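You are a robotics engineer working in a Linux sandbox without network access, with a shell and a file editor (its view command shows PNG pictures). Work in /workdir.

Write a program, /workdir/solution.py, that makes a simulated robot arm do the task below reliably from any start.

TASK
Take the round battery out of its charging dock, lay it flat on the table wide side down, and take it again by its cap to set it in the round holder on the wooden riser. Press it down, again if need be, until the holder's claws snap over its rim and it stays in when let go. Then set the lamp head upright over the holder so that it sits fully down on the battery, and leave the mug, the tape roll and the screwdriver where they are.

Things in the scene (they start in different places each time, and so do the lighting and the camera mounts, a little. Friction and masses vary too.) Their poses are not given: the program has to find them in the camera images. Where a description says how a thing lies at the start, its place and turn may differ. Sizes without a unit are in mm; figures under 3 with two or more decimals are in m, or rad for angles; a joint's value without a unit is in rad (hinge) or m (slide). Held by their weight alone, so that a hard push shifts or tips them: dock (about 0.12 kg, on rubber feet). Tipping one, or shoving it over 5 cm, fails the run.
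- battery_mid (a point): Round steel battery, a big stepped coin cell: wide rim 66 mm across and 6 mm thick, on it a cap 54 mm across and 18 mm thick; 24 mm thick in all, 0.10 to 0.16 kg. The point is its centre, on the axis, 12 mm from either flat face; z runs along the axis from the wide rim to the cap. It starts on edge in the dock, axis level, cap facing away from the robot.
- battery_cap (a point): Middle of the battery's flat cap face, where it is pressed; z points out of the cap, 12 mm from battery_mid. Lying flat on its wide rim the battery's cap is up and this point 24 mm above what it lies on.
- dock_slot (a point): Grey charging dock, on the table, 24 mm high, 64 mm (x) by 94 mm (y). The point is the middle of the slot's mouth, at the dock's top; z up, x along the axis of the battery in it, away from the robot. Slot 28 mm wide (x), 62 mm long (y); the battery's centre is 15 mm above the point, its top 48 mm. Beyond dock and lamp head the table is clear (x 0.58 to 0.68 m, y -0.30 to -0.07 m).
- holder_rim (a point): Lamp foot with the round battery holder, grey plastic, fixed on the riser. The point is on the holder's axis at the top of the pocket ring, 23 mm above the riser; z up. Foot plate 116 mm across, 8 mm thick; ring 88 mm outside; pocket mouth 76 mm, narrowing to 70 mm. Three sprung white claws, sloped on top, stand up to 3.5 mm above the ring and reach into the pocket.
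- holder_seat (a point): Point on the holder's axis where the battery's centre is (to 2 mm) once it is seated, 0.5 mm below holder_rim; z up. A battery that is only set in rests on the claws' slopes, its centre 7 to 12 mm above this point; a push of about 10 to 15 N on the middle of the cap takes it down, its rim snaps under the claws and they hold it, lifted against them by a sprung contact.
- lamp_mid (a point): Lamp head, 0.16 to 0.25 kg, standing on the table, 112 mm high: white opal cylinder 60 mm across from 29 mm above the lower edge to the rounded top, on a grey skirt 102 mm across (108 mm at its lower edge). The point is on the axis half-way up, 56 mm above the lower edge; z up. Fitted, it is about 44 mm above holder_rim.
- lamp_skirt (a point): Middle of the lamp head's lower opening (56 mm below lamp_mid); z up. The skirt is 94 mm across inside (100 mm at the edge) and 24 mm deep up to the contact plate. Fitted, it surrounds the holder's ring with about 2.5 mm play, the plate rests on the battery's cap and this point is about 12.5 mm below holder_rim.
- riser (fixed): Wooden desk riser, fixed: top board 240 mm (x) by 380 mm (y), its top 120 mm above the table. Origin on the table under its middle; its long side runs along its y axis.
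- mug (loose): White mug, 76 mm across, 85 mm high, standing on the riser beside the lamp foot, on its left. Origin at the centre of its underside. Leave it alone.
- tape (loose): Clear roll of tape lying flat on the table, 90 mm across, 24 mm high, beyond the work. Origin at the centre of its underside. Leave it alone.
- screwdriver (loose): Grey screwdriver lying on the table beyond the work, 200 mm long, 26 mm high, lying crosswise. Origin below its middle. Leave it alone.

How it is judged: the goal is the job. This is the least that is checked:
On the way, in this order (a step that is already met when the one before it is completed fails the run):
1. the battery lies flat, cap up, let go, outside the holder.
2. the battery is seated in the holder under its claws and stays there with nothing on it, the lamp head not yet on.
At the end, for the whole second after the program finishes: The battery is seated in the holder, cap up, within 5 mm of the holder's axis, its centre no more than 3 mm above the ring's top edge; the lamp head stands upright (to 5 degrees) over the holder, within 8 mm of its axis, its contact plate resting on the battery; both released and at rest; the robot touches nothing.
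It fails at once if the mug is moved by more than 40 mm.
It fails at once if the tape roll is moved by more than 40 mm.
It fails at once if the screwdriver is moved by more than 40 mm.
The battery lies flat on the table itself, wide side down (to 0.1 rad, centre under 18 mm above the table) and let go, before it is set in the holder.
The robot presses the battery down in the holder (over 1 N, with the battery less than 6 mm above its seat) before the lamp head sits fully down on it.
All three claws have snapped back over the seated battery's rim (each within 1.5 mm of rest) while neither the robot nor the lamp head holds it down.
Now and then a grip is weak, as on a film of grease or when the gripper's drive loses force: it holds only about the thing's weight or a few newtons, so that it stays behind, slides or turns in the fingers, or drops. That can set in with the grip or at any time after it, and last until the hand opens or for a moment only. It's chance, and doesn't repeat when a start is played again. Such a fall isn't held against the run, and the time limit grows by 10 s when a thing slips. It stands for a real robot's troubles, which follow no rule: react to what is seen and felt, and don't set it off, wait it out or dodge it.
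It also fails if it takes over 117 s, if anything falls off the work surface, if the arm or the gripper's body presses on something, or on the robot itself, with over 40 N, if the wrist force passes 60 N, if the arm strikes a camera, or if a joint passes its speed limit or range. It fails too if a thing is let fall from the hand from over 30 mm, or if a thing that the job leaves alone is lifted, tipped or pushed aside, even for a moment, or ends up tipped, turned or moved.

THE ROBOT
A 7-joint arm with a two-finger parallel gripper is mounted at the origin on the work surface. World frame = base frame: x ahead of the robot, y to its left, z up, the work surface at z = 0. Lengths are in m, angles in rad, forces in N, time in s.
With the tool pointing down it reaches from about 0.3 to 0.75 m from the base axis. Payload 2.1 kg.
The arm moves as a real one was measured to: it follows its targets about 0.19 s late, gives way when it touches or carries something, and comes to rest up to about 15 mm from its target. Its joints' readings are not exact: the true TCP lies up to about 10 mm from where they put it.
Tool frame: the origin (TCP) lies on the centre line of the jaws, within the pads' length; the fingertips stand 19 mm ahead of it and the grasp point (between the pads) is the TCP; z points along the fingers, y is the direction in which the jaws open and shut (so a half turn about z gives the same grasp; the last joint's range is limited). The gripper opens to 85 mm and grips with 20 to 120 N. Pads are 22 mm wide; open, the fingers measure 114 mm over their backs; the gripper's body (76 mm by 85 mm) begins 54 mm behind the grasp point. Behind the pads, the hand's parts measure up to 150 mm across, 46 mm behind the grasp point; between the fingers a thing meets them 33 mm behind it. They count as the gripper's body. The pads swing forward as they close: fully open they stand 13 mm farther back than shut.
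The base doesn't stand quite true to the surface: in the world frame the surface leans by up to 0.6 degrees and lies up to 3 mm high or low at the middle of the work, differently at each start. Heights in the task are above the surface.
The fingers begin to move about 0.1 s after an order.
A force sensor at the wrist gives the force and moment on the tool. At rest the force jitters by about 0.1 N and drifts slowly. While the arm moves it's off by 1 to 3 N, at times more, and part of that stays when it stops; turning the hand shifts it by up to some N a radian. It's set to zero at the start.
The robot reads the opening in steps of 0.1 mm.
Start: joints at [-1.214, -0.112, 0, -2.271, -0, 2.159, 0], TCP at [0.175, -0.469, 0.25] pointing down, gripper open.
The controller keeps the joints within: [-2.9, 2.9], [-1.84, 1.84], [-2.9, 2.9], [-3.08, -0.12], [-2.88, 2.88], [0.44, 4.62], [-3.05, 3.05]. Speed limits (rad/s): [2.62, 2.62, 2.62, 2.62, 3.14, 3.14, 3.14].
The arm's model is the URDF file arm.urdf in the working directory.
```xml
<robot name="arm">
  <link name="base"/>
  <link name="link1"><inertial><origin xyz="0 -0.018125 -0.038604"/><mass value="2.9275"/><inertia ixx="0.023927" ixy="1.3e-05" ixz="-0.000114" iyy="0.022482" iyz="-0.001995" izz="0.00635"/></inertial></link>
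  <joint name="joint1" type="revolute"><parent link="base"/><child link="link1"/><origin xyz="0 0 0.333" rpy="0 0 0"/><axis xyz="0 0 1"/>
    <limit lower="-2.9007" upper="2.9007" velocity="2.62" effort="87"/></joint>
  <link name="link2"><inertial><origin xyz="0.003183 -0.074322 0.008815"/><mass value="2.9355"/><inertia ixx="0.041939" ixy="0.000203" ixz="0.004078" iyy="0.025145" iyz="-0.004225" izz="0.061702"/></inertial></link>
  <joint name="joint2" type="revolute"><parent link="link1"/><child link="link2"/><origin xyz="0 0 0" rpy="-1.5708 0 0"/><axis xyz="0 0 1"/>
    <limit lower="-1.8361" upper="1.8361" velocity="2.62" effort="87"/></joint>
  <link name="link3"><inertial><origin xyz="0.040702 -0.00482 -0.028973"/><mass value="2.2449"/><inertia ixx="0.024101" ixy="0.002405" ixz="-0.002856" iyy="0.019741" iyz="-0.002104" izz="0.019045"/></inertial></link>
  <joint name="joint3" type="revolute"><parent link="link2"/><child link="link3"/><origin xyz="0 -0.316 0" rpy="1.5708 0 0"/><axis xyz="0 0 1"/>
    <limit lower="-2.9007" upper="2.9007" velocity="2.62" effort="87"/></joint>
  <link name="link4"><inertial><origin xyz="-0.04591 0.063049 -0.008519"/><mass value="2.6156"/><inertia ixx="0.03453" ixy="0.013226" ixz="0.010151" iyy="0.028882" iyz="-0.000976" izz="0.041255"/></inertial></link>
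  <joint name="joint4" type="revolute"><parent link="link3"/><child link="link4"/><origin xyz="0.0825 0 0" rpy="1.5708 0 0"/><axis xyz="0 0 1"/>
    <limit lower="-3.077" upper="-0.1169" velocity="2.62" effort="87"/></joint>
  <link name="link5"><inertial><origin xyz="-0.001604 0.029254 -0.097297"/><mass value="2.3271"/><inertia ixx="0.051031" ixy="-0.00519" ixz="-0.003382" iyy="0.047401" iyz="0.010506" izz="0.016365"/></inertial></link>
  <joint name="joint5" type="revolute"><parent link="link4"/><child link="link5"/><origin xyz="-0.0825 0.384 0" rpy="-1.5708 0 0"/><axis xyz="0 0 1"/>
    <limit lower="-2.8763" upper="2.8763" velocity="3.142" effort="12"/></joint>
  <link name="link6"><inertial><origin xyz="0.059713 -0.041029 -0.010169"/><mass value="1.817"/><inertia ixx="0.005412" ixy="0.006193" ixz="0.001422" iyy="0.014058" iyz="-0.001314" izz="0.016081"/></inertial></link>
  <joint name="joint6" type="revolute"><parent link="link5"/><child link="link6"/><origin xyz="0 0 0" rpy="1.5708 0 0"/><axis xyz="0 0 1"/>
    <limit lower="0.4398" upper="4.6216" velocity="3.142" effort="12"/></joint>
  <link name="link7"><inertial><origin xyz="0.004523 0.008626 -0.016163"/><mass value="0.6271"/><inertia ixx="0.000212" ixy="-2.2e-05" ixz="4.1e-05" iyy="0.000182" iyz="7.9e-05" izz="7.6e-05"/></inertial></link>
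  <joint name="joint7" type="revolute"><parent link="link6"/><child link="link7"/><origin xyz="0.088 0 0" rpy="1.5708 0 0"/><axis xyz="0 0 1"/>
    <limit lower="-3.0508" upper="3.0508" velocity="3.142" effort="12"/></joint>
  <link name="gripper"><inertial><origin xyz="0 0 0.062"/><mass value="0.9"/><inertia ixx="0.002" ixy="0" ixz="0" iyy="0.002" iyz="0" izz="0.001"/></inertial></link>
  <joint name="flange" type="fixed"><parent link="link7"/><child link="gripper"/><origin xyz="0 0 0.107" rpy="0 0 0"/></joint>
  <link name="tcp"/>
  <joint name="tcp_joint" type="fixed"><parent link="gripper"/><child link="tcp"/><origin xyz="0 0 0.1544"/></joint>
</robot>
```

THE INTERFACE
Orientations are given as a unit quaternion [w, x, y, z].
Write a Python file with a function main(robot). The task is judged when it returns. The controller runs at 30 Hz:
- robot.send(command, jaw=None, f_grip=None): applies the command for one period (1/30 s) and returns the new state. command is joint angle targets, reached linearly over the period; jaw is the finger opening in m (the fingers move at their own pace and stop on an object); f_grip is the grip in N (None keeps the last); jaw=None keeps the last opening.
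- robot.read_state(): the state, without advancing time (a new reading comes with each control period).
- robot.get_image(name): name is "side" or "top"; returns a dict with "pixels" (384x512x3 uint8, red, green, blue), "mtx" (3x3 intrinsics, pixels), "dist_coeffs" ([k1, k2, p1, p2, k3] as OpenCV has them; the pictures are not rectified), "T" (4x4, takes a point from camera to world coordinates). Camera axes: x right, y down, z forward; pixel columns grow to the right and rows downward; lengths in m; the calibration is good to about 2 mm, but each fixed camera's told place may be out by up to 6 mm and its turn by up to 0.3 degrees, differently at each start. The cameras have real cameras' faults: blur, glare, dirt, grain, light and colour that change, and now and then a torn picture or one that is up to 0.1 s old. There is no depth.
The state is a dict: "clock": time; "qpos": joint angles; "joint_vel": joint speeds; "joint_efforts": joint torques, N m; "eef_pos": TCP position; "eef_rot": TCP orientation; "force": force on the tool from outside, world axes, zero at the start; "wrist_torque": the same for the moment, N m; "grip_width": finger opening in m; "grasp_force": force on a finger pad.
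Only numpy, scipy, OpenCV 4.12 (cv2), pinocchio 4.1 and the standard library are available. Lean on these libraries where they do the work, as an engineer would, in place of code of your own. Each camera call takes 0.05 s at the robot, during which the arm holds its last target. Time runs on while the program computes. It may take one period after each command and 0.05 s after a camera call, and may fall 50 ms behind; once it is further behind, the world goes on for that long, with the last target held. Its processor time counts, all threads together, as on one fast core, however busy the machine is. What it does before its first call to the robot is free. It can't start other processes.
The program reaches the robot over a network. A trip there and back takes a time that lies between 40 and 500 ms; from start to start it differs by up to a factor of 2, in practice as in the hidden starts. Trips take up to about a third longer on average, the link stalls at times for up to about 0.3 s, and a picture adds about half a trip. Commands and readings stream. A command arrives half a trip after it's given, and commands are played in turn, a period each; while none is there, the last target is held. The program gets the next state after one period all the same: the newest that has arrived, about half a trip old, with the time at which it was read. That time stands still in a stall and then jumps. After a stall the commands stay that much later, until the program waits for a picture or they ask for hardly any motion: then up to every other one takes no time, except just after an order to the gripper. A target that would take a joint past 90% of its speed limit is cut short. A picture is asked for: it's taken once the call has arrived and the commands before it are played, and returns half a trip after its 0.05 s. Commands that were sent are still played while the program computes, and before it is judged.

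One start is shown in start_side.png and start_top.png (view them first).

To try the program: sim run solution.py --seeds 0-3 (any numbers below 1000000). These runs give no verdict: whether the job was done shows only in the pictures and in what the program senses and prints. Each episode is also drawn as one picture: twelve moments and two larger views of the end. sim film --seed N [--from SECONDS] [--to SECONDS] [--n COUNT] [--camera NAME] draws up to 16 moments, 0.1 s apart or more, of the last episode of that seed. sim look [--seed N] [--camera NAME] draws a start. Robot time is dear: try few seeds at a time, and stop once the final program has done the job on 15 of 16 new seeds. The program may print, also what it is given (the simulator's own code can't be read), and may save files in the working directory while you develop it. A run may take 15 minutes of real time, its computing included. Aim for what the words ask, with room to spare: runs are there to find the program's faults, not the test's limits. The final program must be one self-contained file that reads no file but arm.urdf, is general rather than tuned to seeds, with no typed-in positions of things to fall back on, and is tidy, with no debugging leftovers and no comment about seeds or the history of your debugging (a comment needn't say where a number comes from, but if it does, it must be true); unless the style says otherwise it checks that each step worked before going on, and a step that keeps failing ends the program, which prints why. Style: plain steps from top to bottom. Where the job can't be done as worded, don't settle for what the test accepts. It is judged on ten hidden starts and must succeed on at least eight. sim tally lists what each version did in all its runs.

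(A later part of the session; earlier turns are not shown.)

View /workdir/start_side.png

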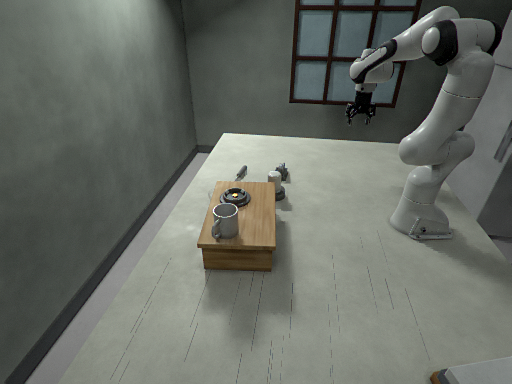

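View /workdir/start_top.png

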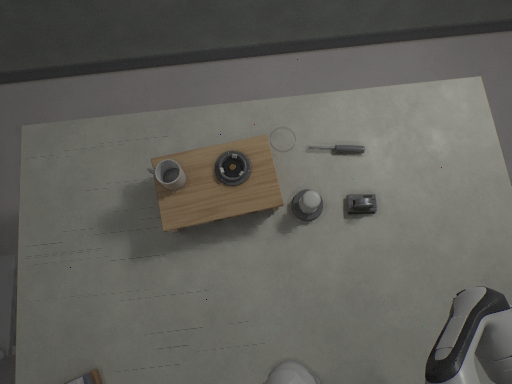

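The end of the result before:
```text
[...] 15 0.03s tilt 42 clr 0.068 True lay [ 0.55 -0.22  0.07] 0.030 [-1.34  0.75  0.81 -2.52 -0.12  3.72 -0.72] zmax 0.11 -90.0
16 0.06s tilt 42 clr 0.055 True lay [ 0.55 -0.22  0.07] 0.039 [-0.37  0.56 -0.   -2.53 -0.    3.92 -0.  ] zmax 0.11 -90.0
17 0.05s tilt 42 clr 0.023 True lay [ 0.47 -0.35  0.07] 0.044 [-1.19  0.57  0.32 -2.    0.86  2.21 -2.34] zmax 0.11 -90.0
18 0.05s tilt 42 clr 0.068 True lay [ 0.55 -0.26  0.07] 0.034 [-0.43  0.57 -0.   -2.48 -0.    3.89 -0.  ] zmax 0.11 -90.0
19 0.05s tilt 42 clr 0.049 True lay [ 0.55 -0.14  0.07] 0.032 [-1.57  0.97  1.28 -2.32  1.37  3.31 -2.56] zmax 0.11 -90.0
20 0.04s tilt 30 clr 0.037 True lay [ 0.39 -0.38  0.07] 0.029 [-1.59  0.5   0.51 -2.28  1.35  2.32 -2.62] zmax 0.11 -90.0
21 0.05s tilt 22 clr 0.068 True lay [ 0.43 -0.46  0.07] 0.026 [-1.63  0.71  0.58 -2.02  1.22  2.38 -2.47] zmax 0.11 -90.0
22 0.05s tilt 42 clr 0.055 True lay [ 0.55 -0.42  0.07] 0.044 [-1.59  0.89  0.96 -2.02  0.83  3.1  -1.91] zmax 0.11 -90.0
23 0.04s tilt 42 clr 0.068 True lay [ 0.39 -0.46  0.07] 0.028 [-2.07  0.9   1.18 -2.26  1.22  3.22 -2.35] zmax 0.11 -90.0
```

```bash
cd /workdir; cat > dev/wrap.txt <<'E'

_main=main
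def main(robot):
    import pickle,time
    L=[];I=[];A=[]
    class R:
        def read_state(s):return robot.read_state()
        def get_image(s,n):
            im=robot.get_image(n);I.append((robot.read_state()['clock'],n,im));return im
        def send(s,q,**k):
            st=robot.send(q,**k);a=A[0];L.append(dict(st,qc=q,qr=a.q,push=a.push,jaw=a.jaw));return st
    o=Arm.__init__
    def init(s,r):o(s,r);A.append(s)
    Arm.__init__=init
    np.set_printoptions(precision=4,suppress=True,linewidth=170)
    try:_main(R())
    finally:
        n='data/run_%d.pkl'%(time.time_ns()//1000%10**10);print('LOG',n);pickle.dump((L,I),open(n,'wb'))
E
cat > dev/go.sh <<'E'
cd /workdir; cat solution.py dev/wrap.txt > dev/logged.py; sim run dev/logged.py --seeds $1 > data/out_$1.txt 2>&1
python3 - <<P
import re,os
t=open('data/out_$1.txt').read()
for b in re.split(r'(?m)^(?=seed \d+:)',t):
    m=re.search(r'LOG (\S+)',b);s=re.match(r'seed (\d+)',b)
    if m and s:os.replace(m[1],'data/log_%s.pkl'%s[1])
print(re.sub(r'.*LOG.*\n|  printed:\n|\(forces.*limit\)','',t))
P
E
cat > dev/pl.py <<'E'
import sys,pickle;sys.path.insert(0,'.')
from solution import *
from plot import plot
L,I=pickle.load(open('data/log_%s.pkl'%sys.argv[1],'rb'))
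if len(sys.argv)>2:L=[l for l in L if float(sys.argv[2])<l['clock']<float(sys.argv[3])]
g=lambda k:np.array([l[k] for l in L]);P=np.array([tool_pose(q)[0] for q in g('qr')])
plot(g('clock'),[('z ref,z',np.c_[P[:,2],g('eef_pos')[:,2]]*1e3),('err mm',((g('eef_pos')-P)*1e3).clip(-8,8)),('qerr mrad',((g('qpos')-g('qr'))*1e3).clip(-20,20)),('F',g('force')),('T',g('wrist_torque')),('w, gf',np.c_[g('grip_width')*1e3,g('grasp_force')])],'pics/a.png')
E
time bash dev/go.sh 7; python3 dev/pl.py 7
```

View /workdir/pics/a.png

```text
seed 7: ran (35.16 s, 0.38 s of it while the program computed)
  peaks : {'wrist_N': 11.43, 'joint_speed': 0.73}
    gripped 51.5 mm in the dock
    lay 0.7330382858376184 [ 0.5532 -0.1764  0.0318] 0.030027515149926402 0.051467
    battery Found(point=array([ 0.5545, -0.1842,  0.    ]), yaw=0.0, score=np.float64(0.5024468302726746)) [ 0.5607 -0.1788  0.0145]
    offset [0.0062 0.0054 0.0006]
    lay_battery 20.9333
    table 0.0063682987604193435 0.0006225872290547933
    centre [ 0.5607 -0.1788  0.0336] [ 0.5588 -0.1778  0.0345] [ 0.5597 -0.1786  0.035 ] 0.050397
    Stopped: the battery slipped from the fingers
seed 7 drawn, picture: /workdir/pics/film_28_7.png
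1 run


real	0m58.767s
user	0m0.085s
sys	0m0.018s
```

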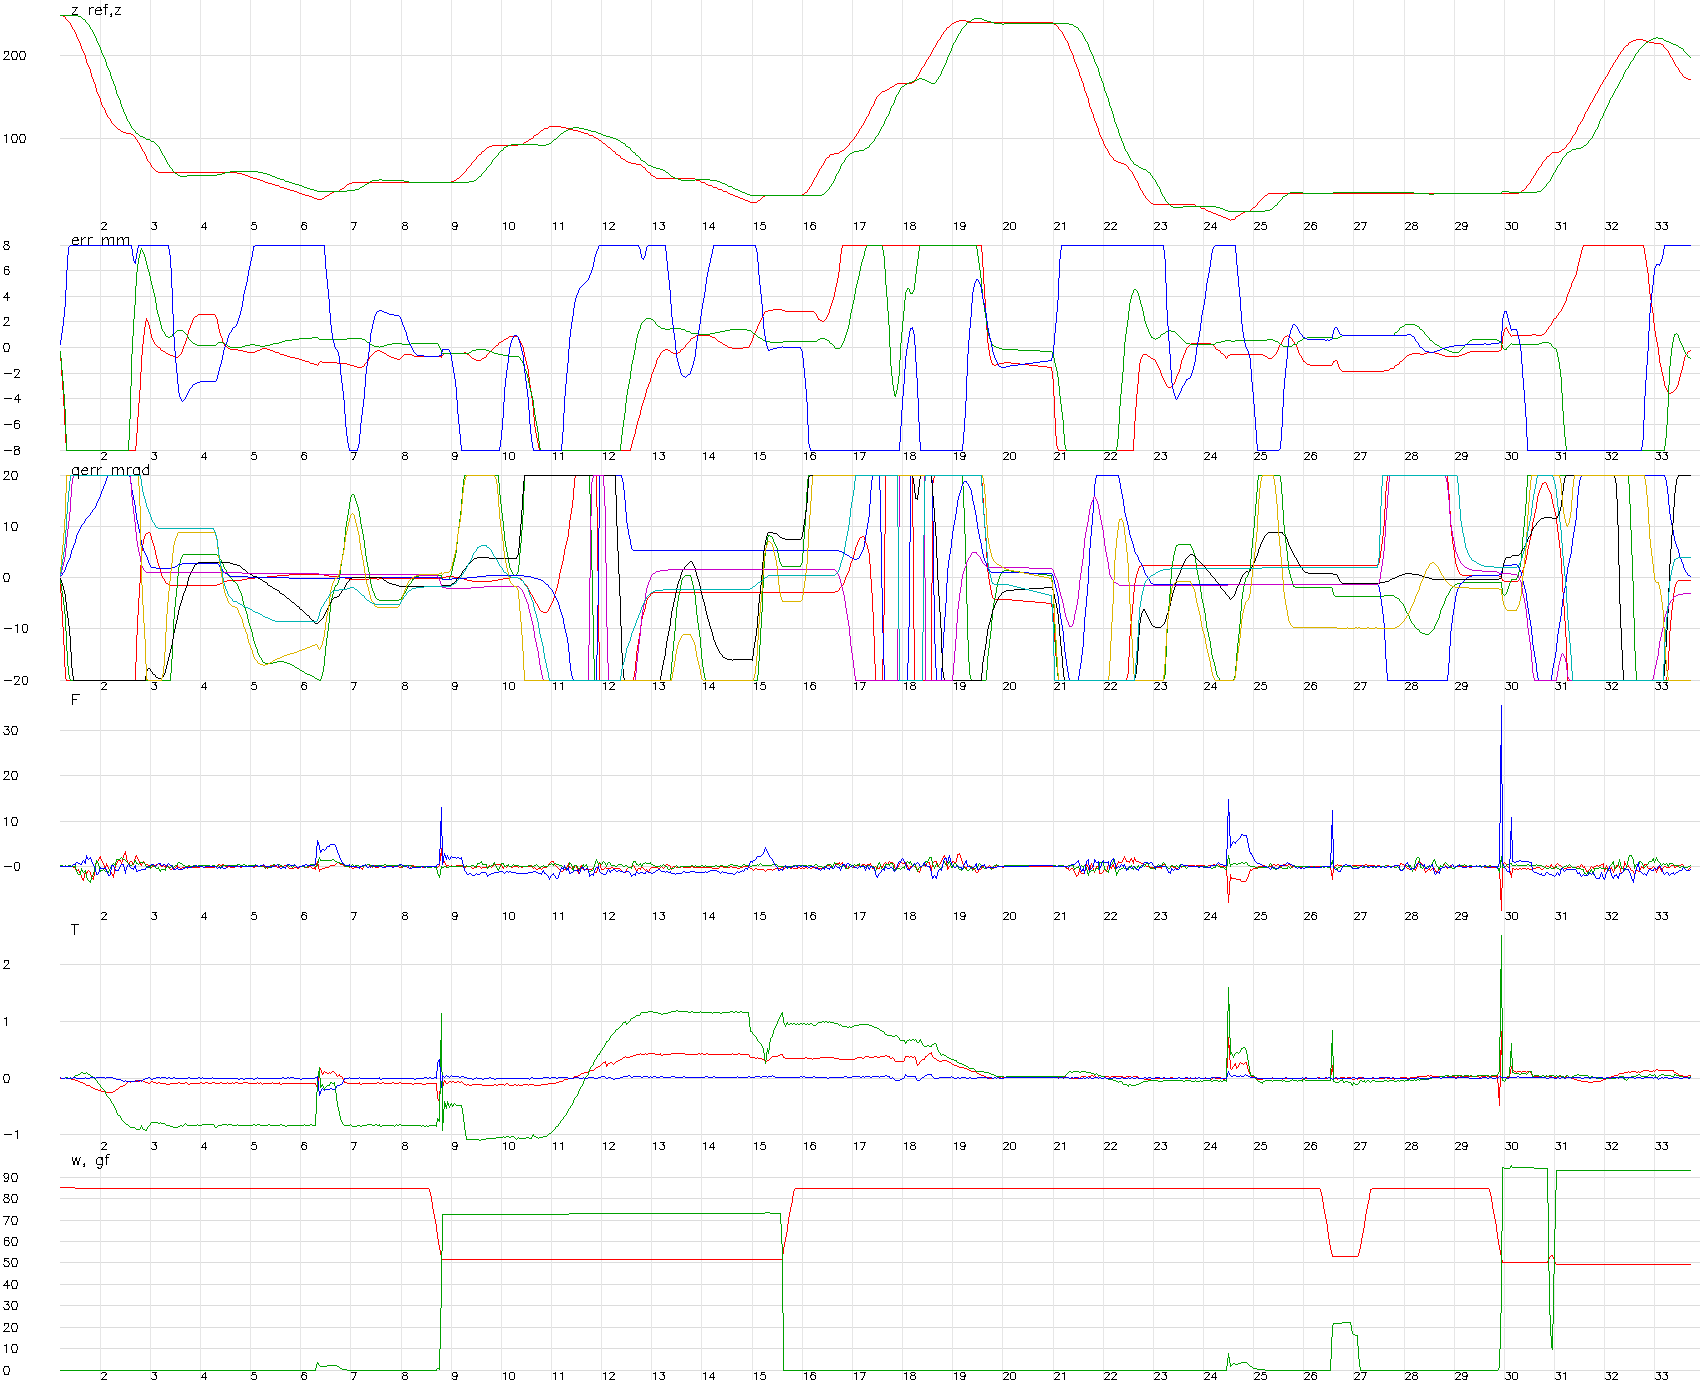

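```bash
cd /workdir; python3 - <<'E'
import pickle,numpy as np
np.set_printoptions(precision=3,suppress=True,linewidth=170)
L,I=pickle.load(open('data/log_7.pkl','rb'))
for l in L:
    if 29.8<l['clock']<31.3: print('%.2f %.4f %.1f'%(l['clock'],l['grip_width'],l['grasp_force']),l['force'],l['wrist_torque'],l['eef_pos'])
E
sim film --seed 7 --from 7 --to 35 --n 16
```

View /workdir/pics/film_28_7.png

```text
29.83 0.0670 0.0 [-0.351  0.047 -0.028] [0.012 0.043 0.004] [ 0.558 -0.178  0.034]
29.87 0.0623 0.0 [-0.478  0.014 -0.373] [ 0.048  0.069 -0.   ] [ 0.559 -0.178  0.034]
29.90 0.0574 0.9 [-0.5   -1.37   0.826] [-0.481  0.117  0.025] [ 0.559 -0.178  0.034]
29.93 0.0524 35.1 [-9.647  2.198 35.633] [0.824 2.52  0.009] [ 0.559 -0.178  0.034]
29.97 0.0504 94.5 [ 0.264 -0.261  0.763] [ 0.005 -0.035  0.002] [ 0.56  -0.179  0.036]
30.00 0.0504 94.2 [ 0.775  0.    -0.333] [ 0.014 -0.065  0.005] [ 0.56  -0.179  0.036]
30.03 0.0504 94.2 [ 0.36   0.183 -0.651] [ 0.01  -0.001  0.017] [ 0.56  -0.179  0.036]
30.07 0.0504 94.2 [-0.028  0.306 -1.16 ] [ 0.004  0.03  -0.008] [ 0.56  -0.179  0.036]
30.10 0.0504 94.2 [-0.502  0.517 -1.342] [0.019 0.038 0.01 ] [ 0.56  -0.179  0.036]
30.13 0.0504 95.7 [-2.446  0.647 10.714] [0.212 0.609 0.012] [ 0.56  -0.178  0.035]
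30.17 0.0504 94.5 [-0.556  0.169  0.986] [0.147 0.09  0.009] [ 0.56  -0.179  0.035]
30.20 0.0504 94.5 [-0.693  0.247  0.948] [0.11  0.076 0.006] [ 0.56  -0.179  0.035]
30.23 0.0504 94.5 [-0.569  0.376  1.009] [0.094 0.086 0.002] [ 0.56  -0.179  0.035]
30.27 0.0504 94.5 [-0.636  0.117  1.094] [0.118 0.076 0.024] [ 0.56  -0.179  0.035]
30.30 0.0504 94.5 [-0.559  0.161  1.187] [0.11  0.07  0.008] [ 0.56  -0.179  0.035]
30.33 0.0504 94.5 [-0.648  0.21   1.153] [0.105 0.082 0.01 ] [ 0.56  -0.179  0.035]
30.37 0.0504 94.5 [-0.578  0.289  0.985] [0.116 0.085 0.008] [ 0.56  -0.179  0.035]
30.40 0.0504 94.5 [-0.574  0.175  1.025] [0.122 0.076 0.008] [ 0.56  -0.179  0.035]
30.43 0.0504 94.5 [-0.677  0.198  1.054] [0.105 0.071 0.001] [ 0.56  -0.179  0.035]
30.47 0.0504 94.5 [-0.514  0.314  1.044] [0.112 0.072 0.016] [ 0.56  -0.179  0.035]
30.50 0.0504 94.5 [-0.621  0.196  0.873] [0.111 0.112 0.012] [ 0.56  -0.179  0.035]
30.53 0.0504 94.5 [-0.64   0.168  0.807] [0.071 0.115 0.009] [ 0.56  -0.179  0.035]
30.57 0.0504 94.3 [-0.397  0.114 -1.031] [0.029 0.018 0.008] [ 0.56  -0.179  0.035]
30.60 0.0504 94.3 [-0.444  0.175 -1.304] [0.025 0.038 0.013] [ 0.56  -0.179  0.035]
30.63 0.0504 94.3 [-0.284  0.349 -1.35 ] [0.033 0.045 0.008] [ 0.56  -0.179  0.035]
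30.67 0.0504 94.3 [-0.288  0.263 -1.601] [0.029 0.043 0.002] [ 0.56  -0.179  0.036]
30.70 0.0504 94.3 [-0.287  0.272 -1.905] [0.02  0.033 0.009] [ 0.56  -0.178  0.036]
30.73 0.0504 94.3 [-0.594  0.152 -1.661] [0.026 0.035 0.012] [ 0.56  -0.178  0.038]
30.77 0.0504 94.3 [-0.719 -0.045 -1.946] [0.016 0.052 0.005] [ 0.56  -0.178  0.039]
30.80 0.0504 94.3 [-0.17  -0.295 -1.983] [0.028 0.033 0.003] [ 0.56  -0.178  0.041]
30.83 0.0504 94.3 [ 0.138 -0.583 -1.289] [ 0.023  0.046 -0.007] [ 0.56  -0.178  0.043]
30.87 0.0504 94.3 [-0.006 -0.556 -1.468] [ 0.019  0.034 -0.01 ] [ 0.56  -0.178  0.046]
30.90 0.0525 30.6 [-0.177 -0.264 -1.889] [0.02  0.044 0.007] [ 0.56  -0.178  0.048]
30.93 0.0534 11.1 [ 0.313 -0.478 -1.836] [0.019 0.035 0.001] [ 0.561 -0.179  0.052]
30.97 0.0534 9.4 [-0.077 -0.404 -2.   ] [0.01  0.04  0.011] [ 0.561 -0.179  0.055]
31.00 0.0509 56.6 [-0.562 -0.199 -2.331] [ 0.013  0.03  -0.002] [ 0.561 -0.179  0.059]
31.03 0.0494 93.1 [ 0.37   0.019 -1.809] [ 0.009  0.039 -0.   ] [ 0.561 -0.179  0.062]
31.07 0.0493 93.0 [ 0.687 -0.553 -1.387] [0.015 0.028 0.005] [ 0.561 -0.179  0.066]
31.10 0.0493 93.0 [ 0.29  -0.684 -1.984] [ 0.022  0.045 -0.002] [ 0.561 -0.179  0.069]
31.13 0.0493 93.1 [-0.043 -0.585 -0.479] [0.011 0.025 0.003] [ 0.561 -0.179  0.073]
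31.17 0.0493 93.1 [-0.216 -0.336 -0.475] [0.008 0.027 0.006] [ 0.561 -0.179  0.076]
31.20 0.0493 93.1 [-0.438 -0.057 -1.087] [0.005 0.017 0.   ] [ 0.561 -0.179  0.079]
31.23 0.0493 93.1 [-0.729  0.276 -0.657] [0.019 0.039 0.004] [ 0.561 -0.179  0.081]
31.27 0.0493 93.1 [-0.214  0.022 -0.733] [0.011 0.04  0.005] [ 0.561 -0.179  0.083]
picture: /workdir/pics/part_0_7.png
```

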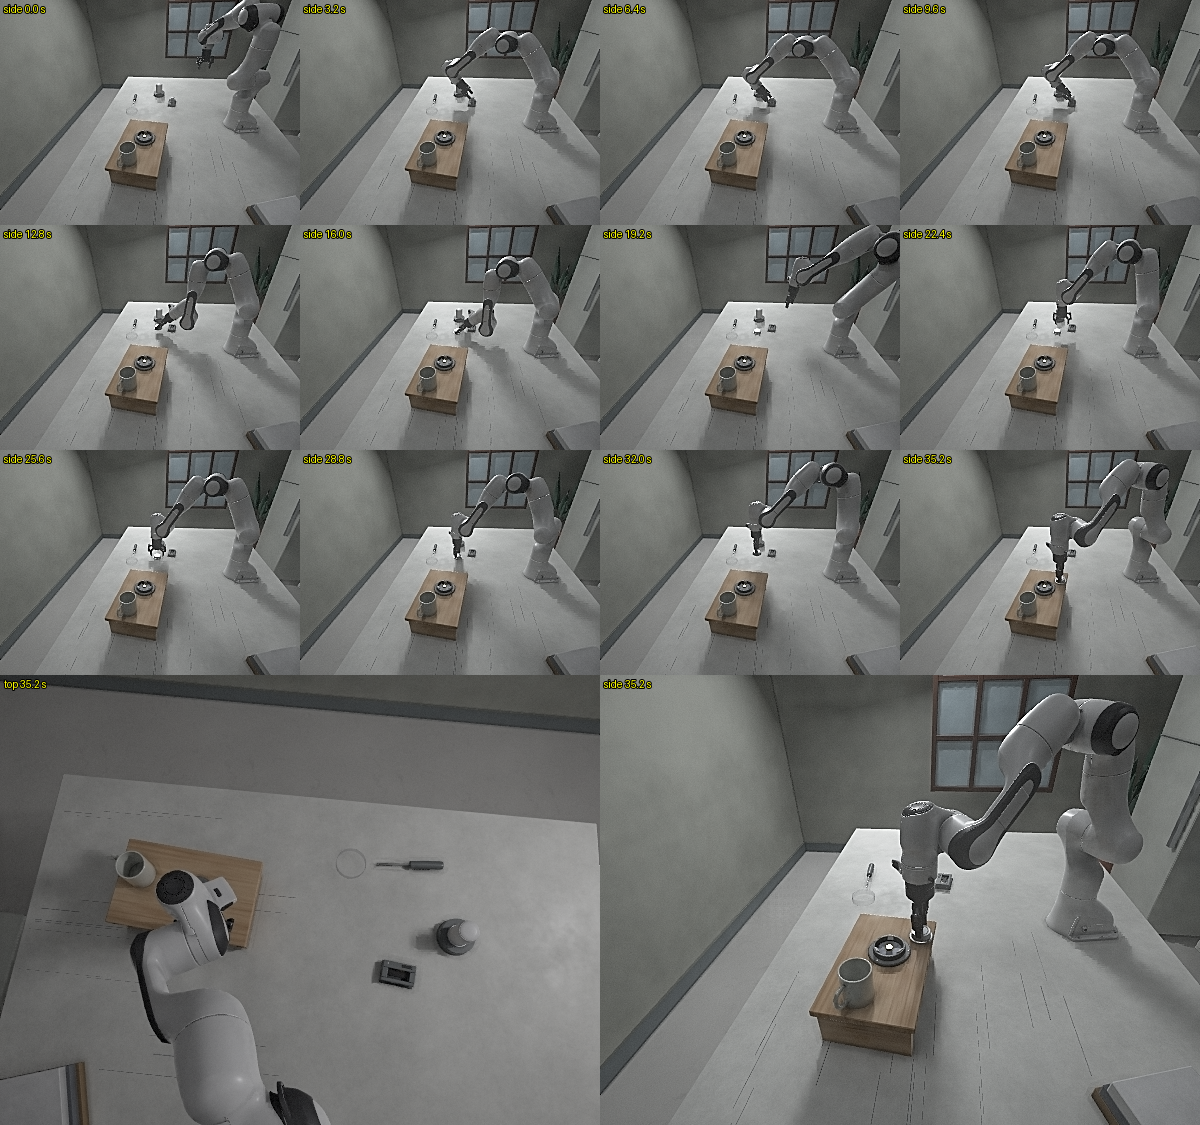

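```bash
cd /workdir; PYTHONPATH=dev python3 - <<'E'
from ed import edit
edit(
(("def route(","def clear_route"),'''def route(start, goal, arch):
    """Joint angles that take the TCP along a straight line, arched upwards by `arch`. They stay as near
    as they can to even steps of the joints, which keeps them smooth near singular postures too."""
    first, last = tool_pose(start)[0], tool_pose(goal)[0]
    weight = np.array([1, 1, 1, 0.3, 0.3, 0.3])
    knots = []
    for share in np.linspace(0, 1, 21):
        even = q = start + share * (goal - start)
        point = first + share * (last - first) + arch * (1 - (2 * share - 1) ** 4) * UP
        rotation = tool_pose(even)[1]
        for _ in range(4):
            jac = weight[:, None] * jacobian(q)
            pull = jac.T @ (weight * pose_error(q, point, rotation)) + 0.004 * (even - q)
            q = np.clip(q + np.linalg.solve(jac.T @ jac + 0.004 * np.eye(7), pull), LOWER, UPPER)
        knots.append(q)
    return np.array(knots)


'''),
("knots = route(start, goal, arch, 21)\n        if knots is not None and all","knots = route(start, goal, arch)\n        if all"),
("def solve(point",'''def pose_error(q, point, rotation):
    at, turned = tool_pose(q)
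    return np.concatenate([point - at, pin.log3(rotation @ turned.T)])


def solve(point'''),
("        at, turned = tool_pose(q)\n        error = np.concatenate([point - at, pin.log3(rotation @ turned.T)])\n","        error = pose_error(q, point, rotation)\n"),
("                     cylinder(self.holder, RING_RADIUS","                     cylinder(self.holder, PLATE_RADIUS, RISER_HEIGHT + 0.008),\n                     cylinder(self.holder, RING_RADIUS"),
("""    def holds(self, radius):
        return abs(self.width - 2 * radius) < 0.004
""",'''    def holds(self, radius):
        """Whether a round thing is between the pads; under a hard grip the opening reads a little small."""
        return -0.008 < self.width - 2 * radius < 0.003

    @property
    def firm(self):
        return self.state["grasp_force"] > self.grip_force / 2

    def grip(self, radius, force):
        """Close on a round thing, and once more if the grip feels weak."""
        self.fingers(2 * radius - 0.02, force)
        if self.holds(radius) and not self.firm:
            self.release()
            self.fingers(2 * radius - 0.02, force)
        return self.holds(radius)
'''),
("    @property\n    def rotation",'''    @property
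    def aim(self):
        """The TCP, as the reference has it."""
        return tool_pose(self.q)[0]

    @property
    def rotation'''),
("        arm.fingers(0.03, 70.0)\n        print(f\"gripped {1000 * arm.width:.1f} mm in the dock\")\n        if arm.holds(CAP_RADIUS):\n            return\n","        if arm.grip(CAP_RADIUS, 70.0):\n            return\n        print('dock width', arm.width)\n"),
("    arm.fingers(2 * radius - 0.02, force)\n    print(\"centre\", point, squeezed, arm.point, arm.width)\n    return np.array([(squeezed - arm.point) @ across, 0, 0]) if arm.holds(radius) else None",
 "    held = arm.grip(radius, force)\n    print(\"centre\", point, squeezed, arm.point, arm.width)\n    return np.array([(squeezed - arm.point) @ across, 0, 0]) if held else None"),
("CAP_RADIUS, 90.0)","CAP_RADIUS, 70.0)"),
("np.radians([-90, -75, -105, -60, -120, -45, -135, -30, -15, 0])","np.radians([-90, -75, -105, -60, -120, -45, -135, -30, -15, 0, 15, 30])"),
("""    arm.fingers(0.0, 60.0)
    before =""",'''    arm.jaw = 0.0
    beside = scene.axis + (PLATE_RADIUS + 0.022) * heading(scene.riser.yaw - 0.75 * np.pi) + fingertip(0) * UP
    arm.line(at_height(beside, arm.aim[2]))
    arm.line(beside + 0.012 * UP)
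    z = arm.touch_down(beside[2] - 0.02, "the riser")[2] - fingertip(0)
    print("riser by finger", z, scene.axis[2])
    scene.axis[2] = z
    arm.rise(SEATED_CAP + 0.025)
    before ='''),
)
s=open('solution.py').read().replace('tool_pose(arm.q)[0]','arm.aim').replace('tool_pose(self.q)[0][2]','self.aim[2]').replace('self.line(tool_pose(self.q)[0]','self.line(self.aim').replace('np.linspace(tool_pose(self.q)[0]','np.linspace(self.aim');open('solution.py','w').write(s)
E
python3 dev/tp.py | grep -c True; bash dev/go.sh 7-8; python3 dev/pl.py 7 28 120
```

View /workdir/pics/a.png

```text
24
seed 7: ran (96.09 s, 0.47 s of it while the program computed)
  peaks : {'wrist_N': 15.7, 'joint_speed': 0.55}
    lay 0.7330382858376184 [ 0.5534 -0.177   0.0371] 0.030083906601489983 0.050825
    battery Found(point=array([ 0.5544, -0.1844,  0.    ]), yaw=0.0, score=np.float64(0.49998345971107483)) [ 0.5609 -0.1794  0.0198]
    offset [0.0065 0.005  0.0007]
    lay_battery 19.8
    table 0.006349356611094245 0.0006789786806183813
    centre [ 0.5609 -0.1794  0.0336] [ 0.5592 -0.1783  0.0345] [ 0.56   -0.1792  0.0348] 0.051039
    riser z 0.1302722653158094 0.006349356611094245
    axis [0.5796 0.3314] [0.5806 0.3319 0.1587] [0.5723 0.3281 0.12  ]
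    set [-0.0011  0.0018  0.0239] 0.051039
    set_battery 49.3667
    riser by finger 0.12935312216589126 0.1302722653158094
    press 0.04698185102285371 0.03417096645901199 0.03564351435232793 [ 1.4071  1.0485 15.5391]
    press_battery 64.7667
    centre [ 0.5648 -0.4031  0.0963] [ 0.5645 -0.4032  0.0958] [ 0.5654 -0.4031  0.0977] 0.058422
    lamp [-0.0001 -0.0001  0.0018] 0.058422
    lamp top 0.0006025362487942776
    Found(point=array([0.573 , 0.3243, 0.1305]), yaw=0.0, score=np.float64(0.318840354681015)) [0.5723 0.3281 0.12  ]
    fit_lamp 94.6583
seed 8: ran (97.17 s, 0.44 s of it while the program computed)
  peaks : {'wrist_N': 25.41, 'joint_speed': 0.55}
    lay 0.7330382858376184 [ 0.5124 -0.2208  0.0325] 0.03178771795950513 0.051467
    battery Found(point=array([ 0.5172, -0.2191,  0.    ]), yaw=0.0, score=np.float64(0.41793715953826904)) [ 0.5202 -0.2213  0.0152]
    offset [ 0.0029 -0.0022  0.0024]
    lay_battery 20.35
    table 0.006465556245117337 0.0023917682332345765
    centre [ 0.5202 -0.2213  0.0337] [ 0.5185 -0.22    0.035 ] [ 0.5194 -0.2209  0.0349] 0.051146
    riser z 0.1264952268999528 0.006465556245117337
    axis [0.4963 0.3186] [0.4973 0.3192 0.1549] [0.4928 0.3126 0.12  ]
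    set [-0.0004  0.0012  0.0214] 0.051146
    set_battery 51.05
    riser by finger 0.12575560962698812 0.1264952268999528
    press 0.045324998997228055 0.03314986454936958 0.034622736304142476 [ 3.0829  1.371  17.1829]
    press_battery 65.8167
    centre [ 0.5836 -0.4165  0.0965] [ 0.5835 -0.4165  0.0962] [ 0.5843 -0.4157  0.0975] 0.058529
    lamp [ 0.0003  0.0004 -0.0019] 0.058529
    lamp top -0.0003341304689953306
    Found(point=array([0.4945, 0.3083, 0.1305]), yaw=0.0, score=np.float64(0.32021161913871765)) [0.4928 0.3126 0.12  ]
    fit_lamp 95.6417
seed 7 drawn, picture: /workdir/pics/film_30_7.png
seed 8 drawn, picture: /workdir/pics/film_30_8.png
2 run
```

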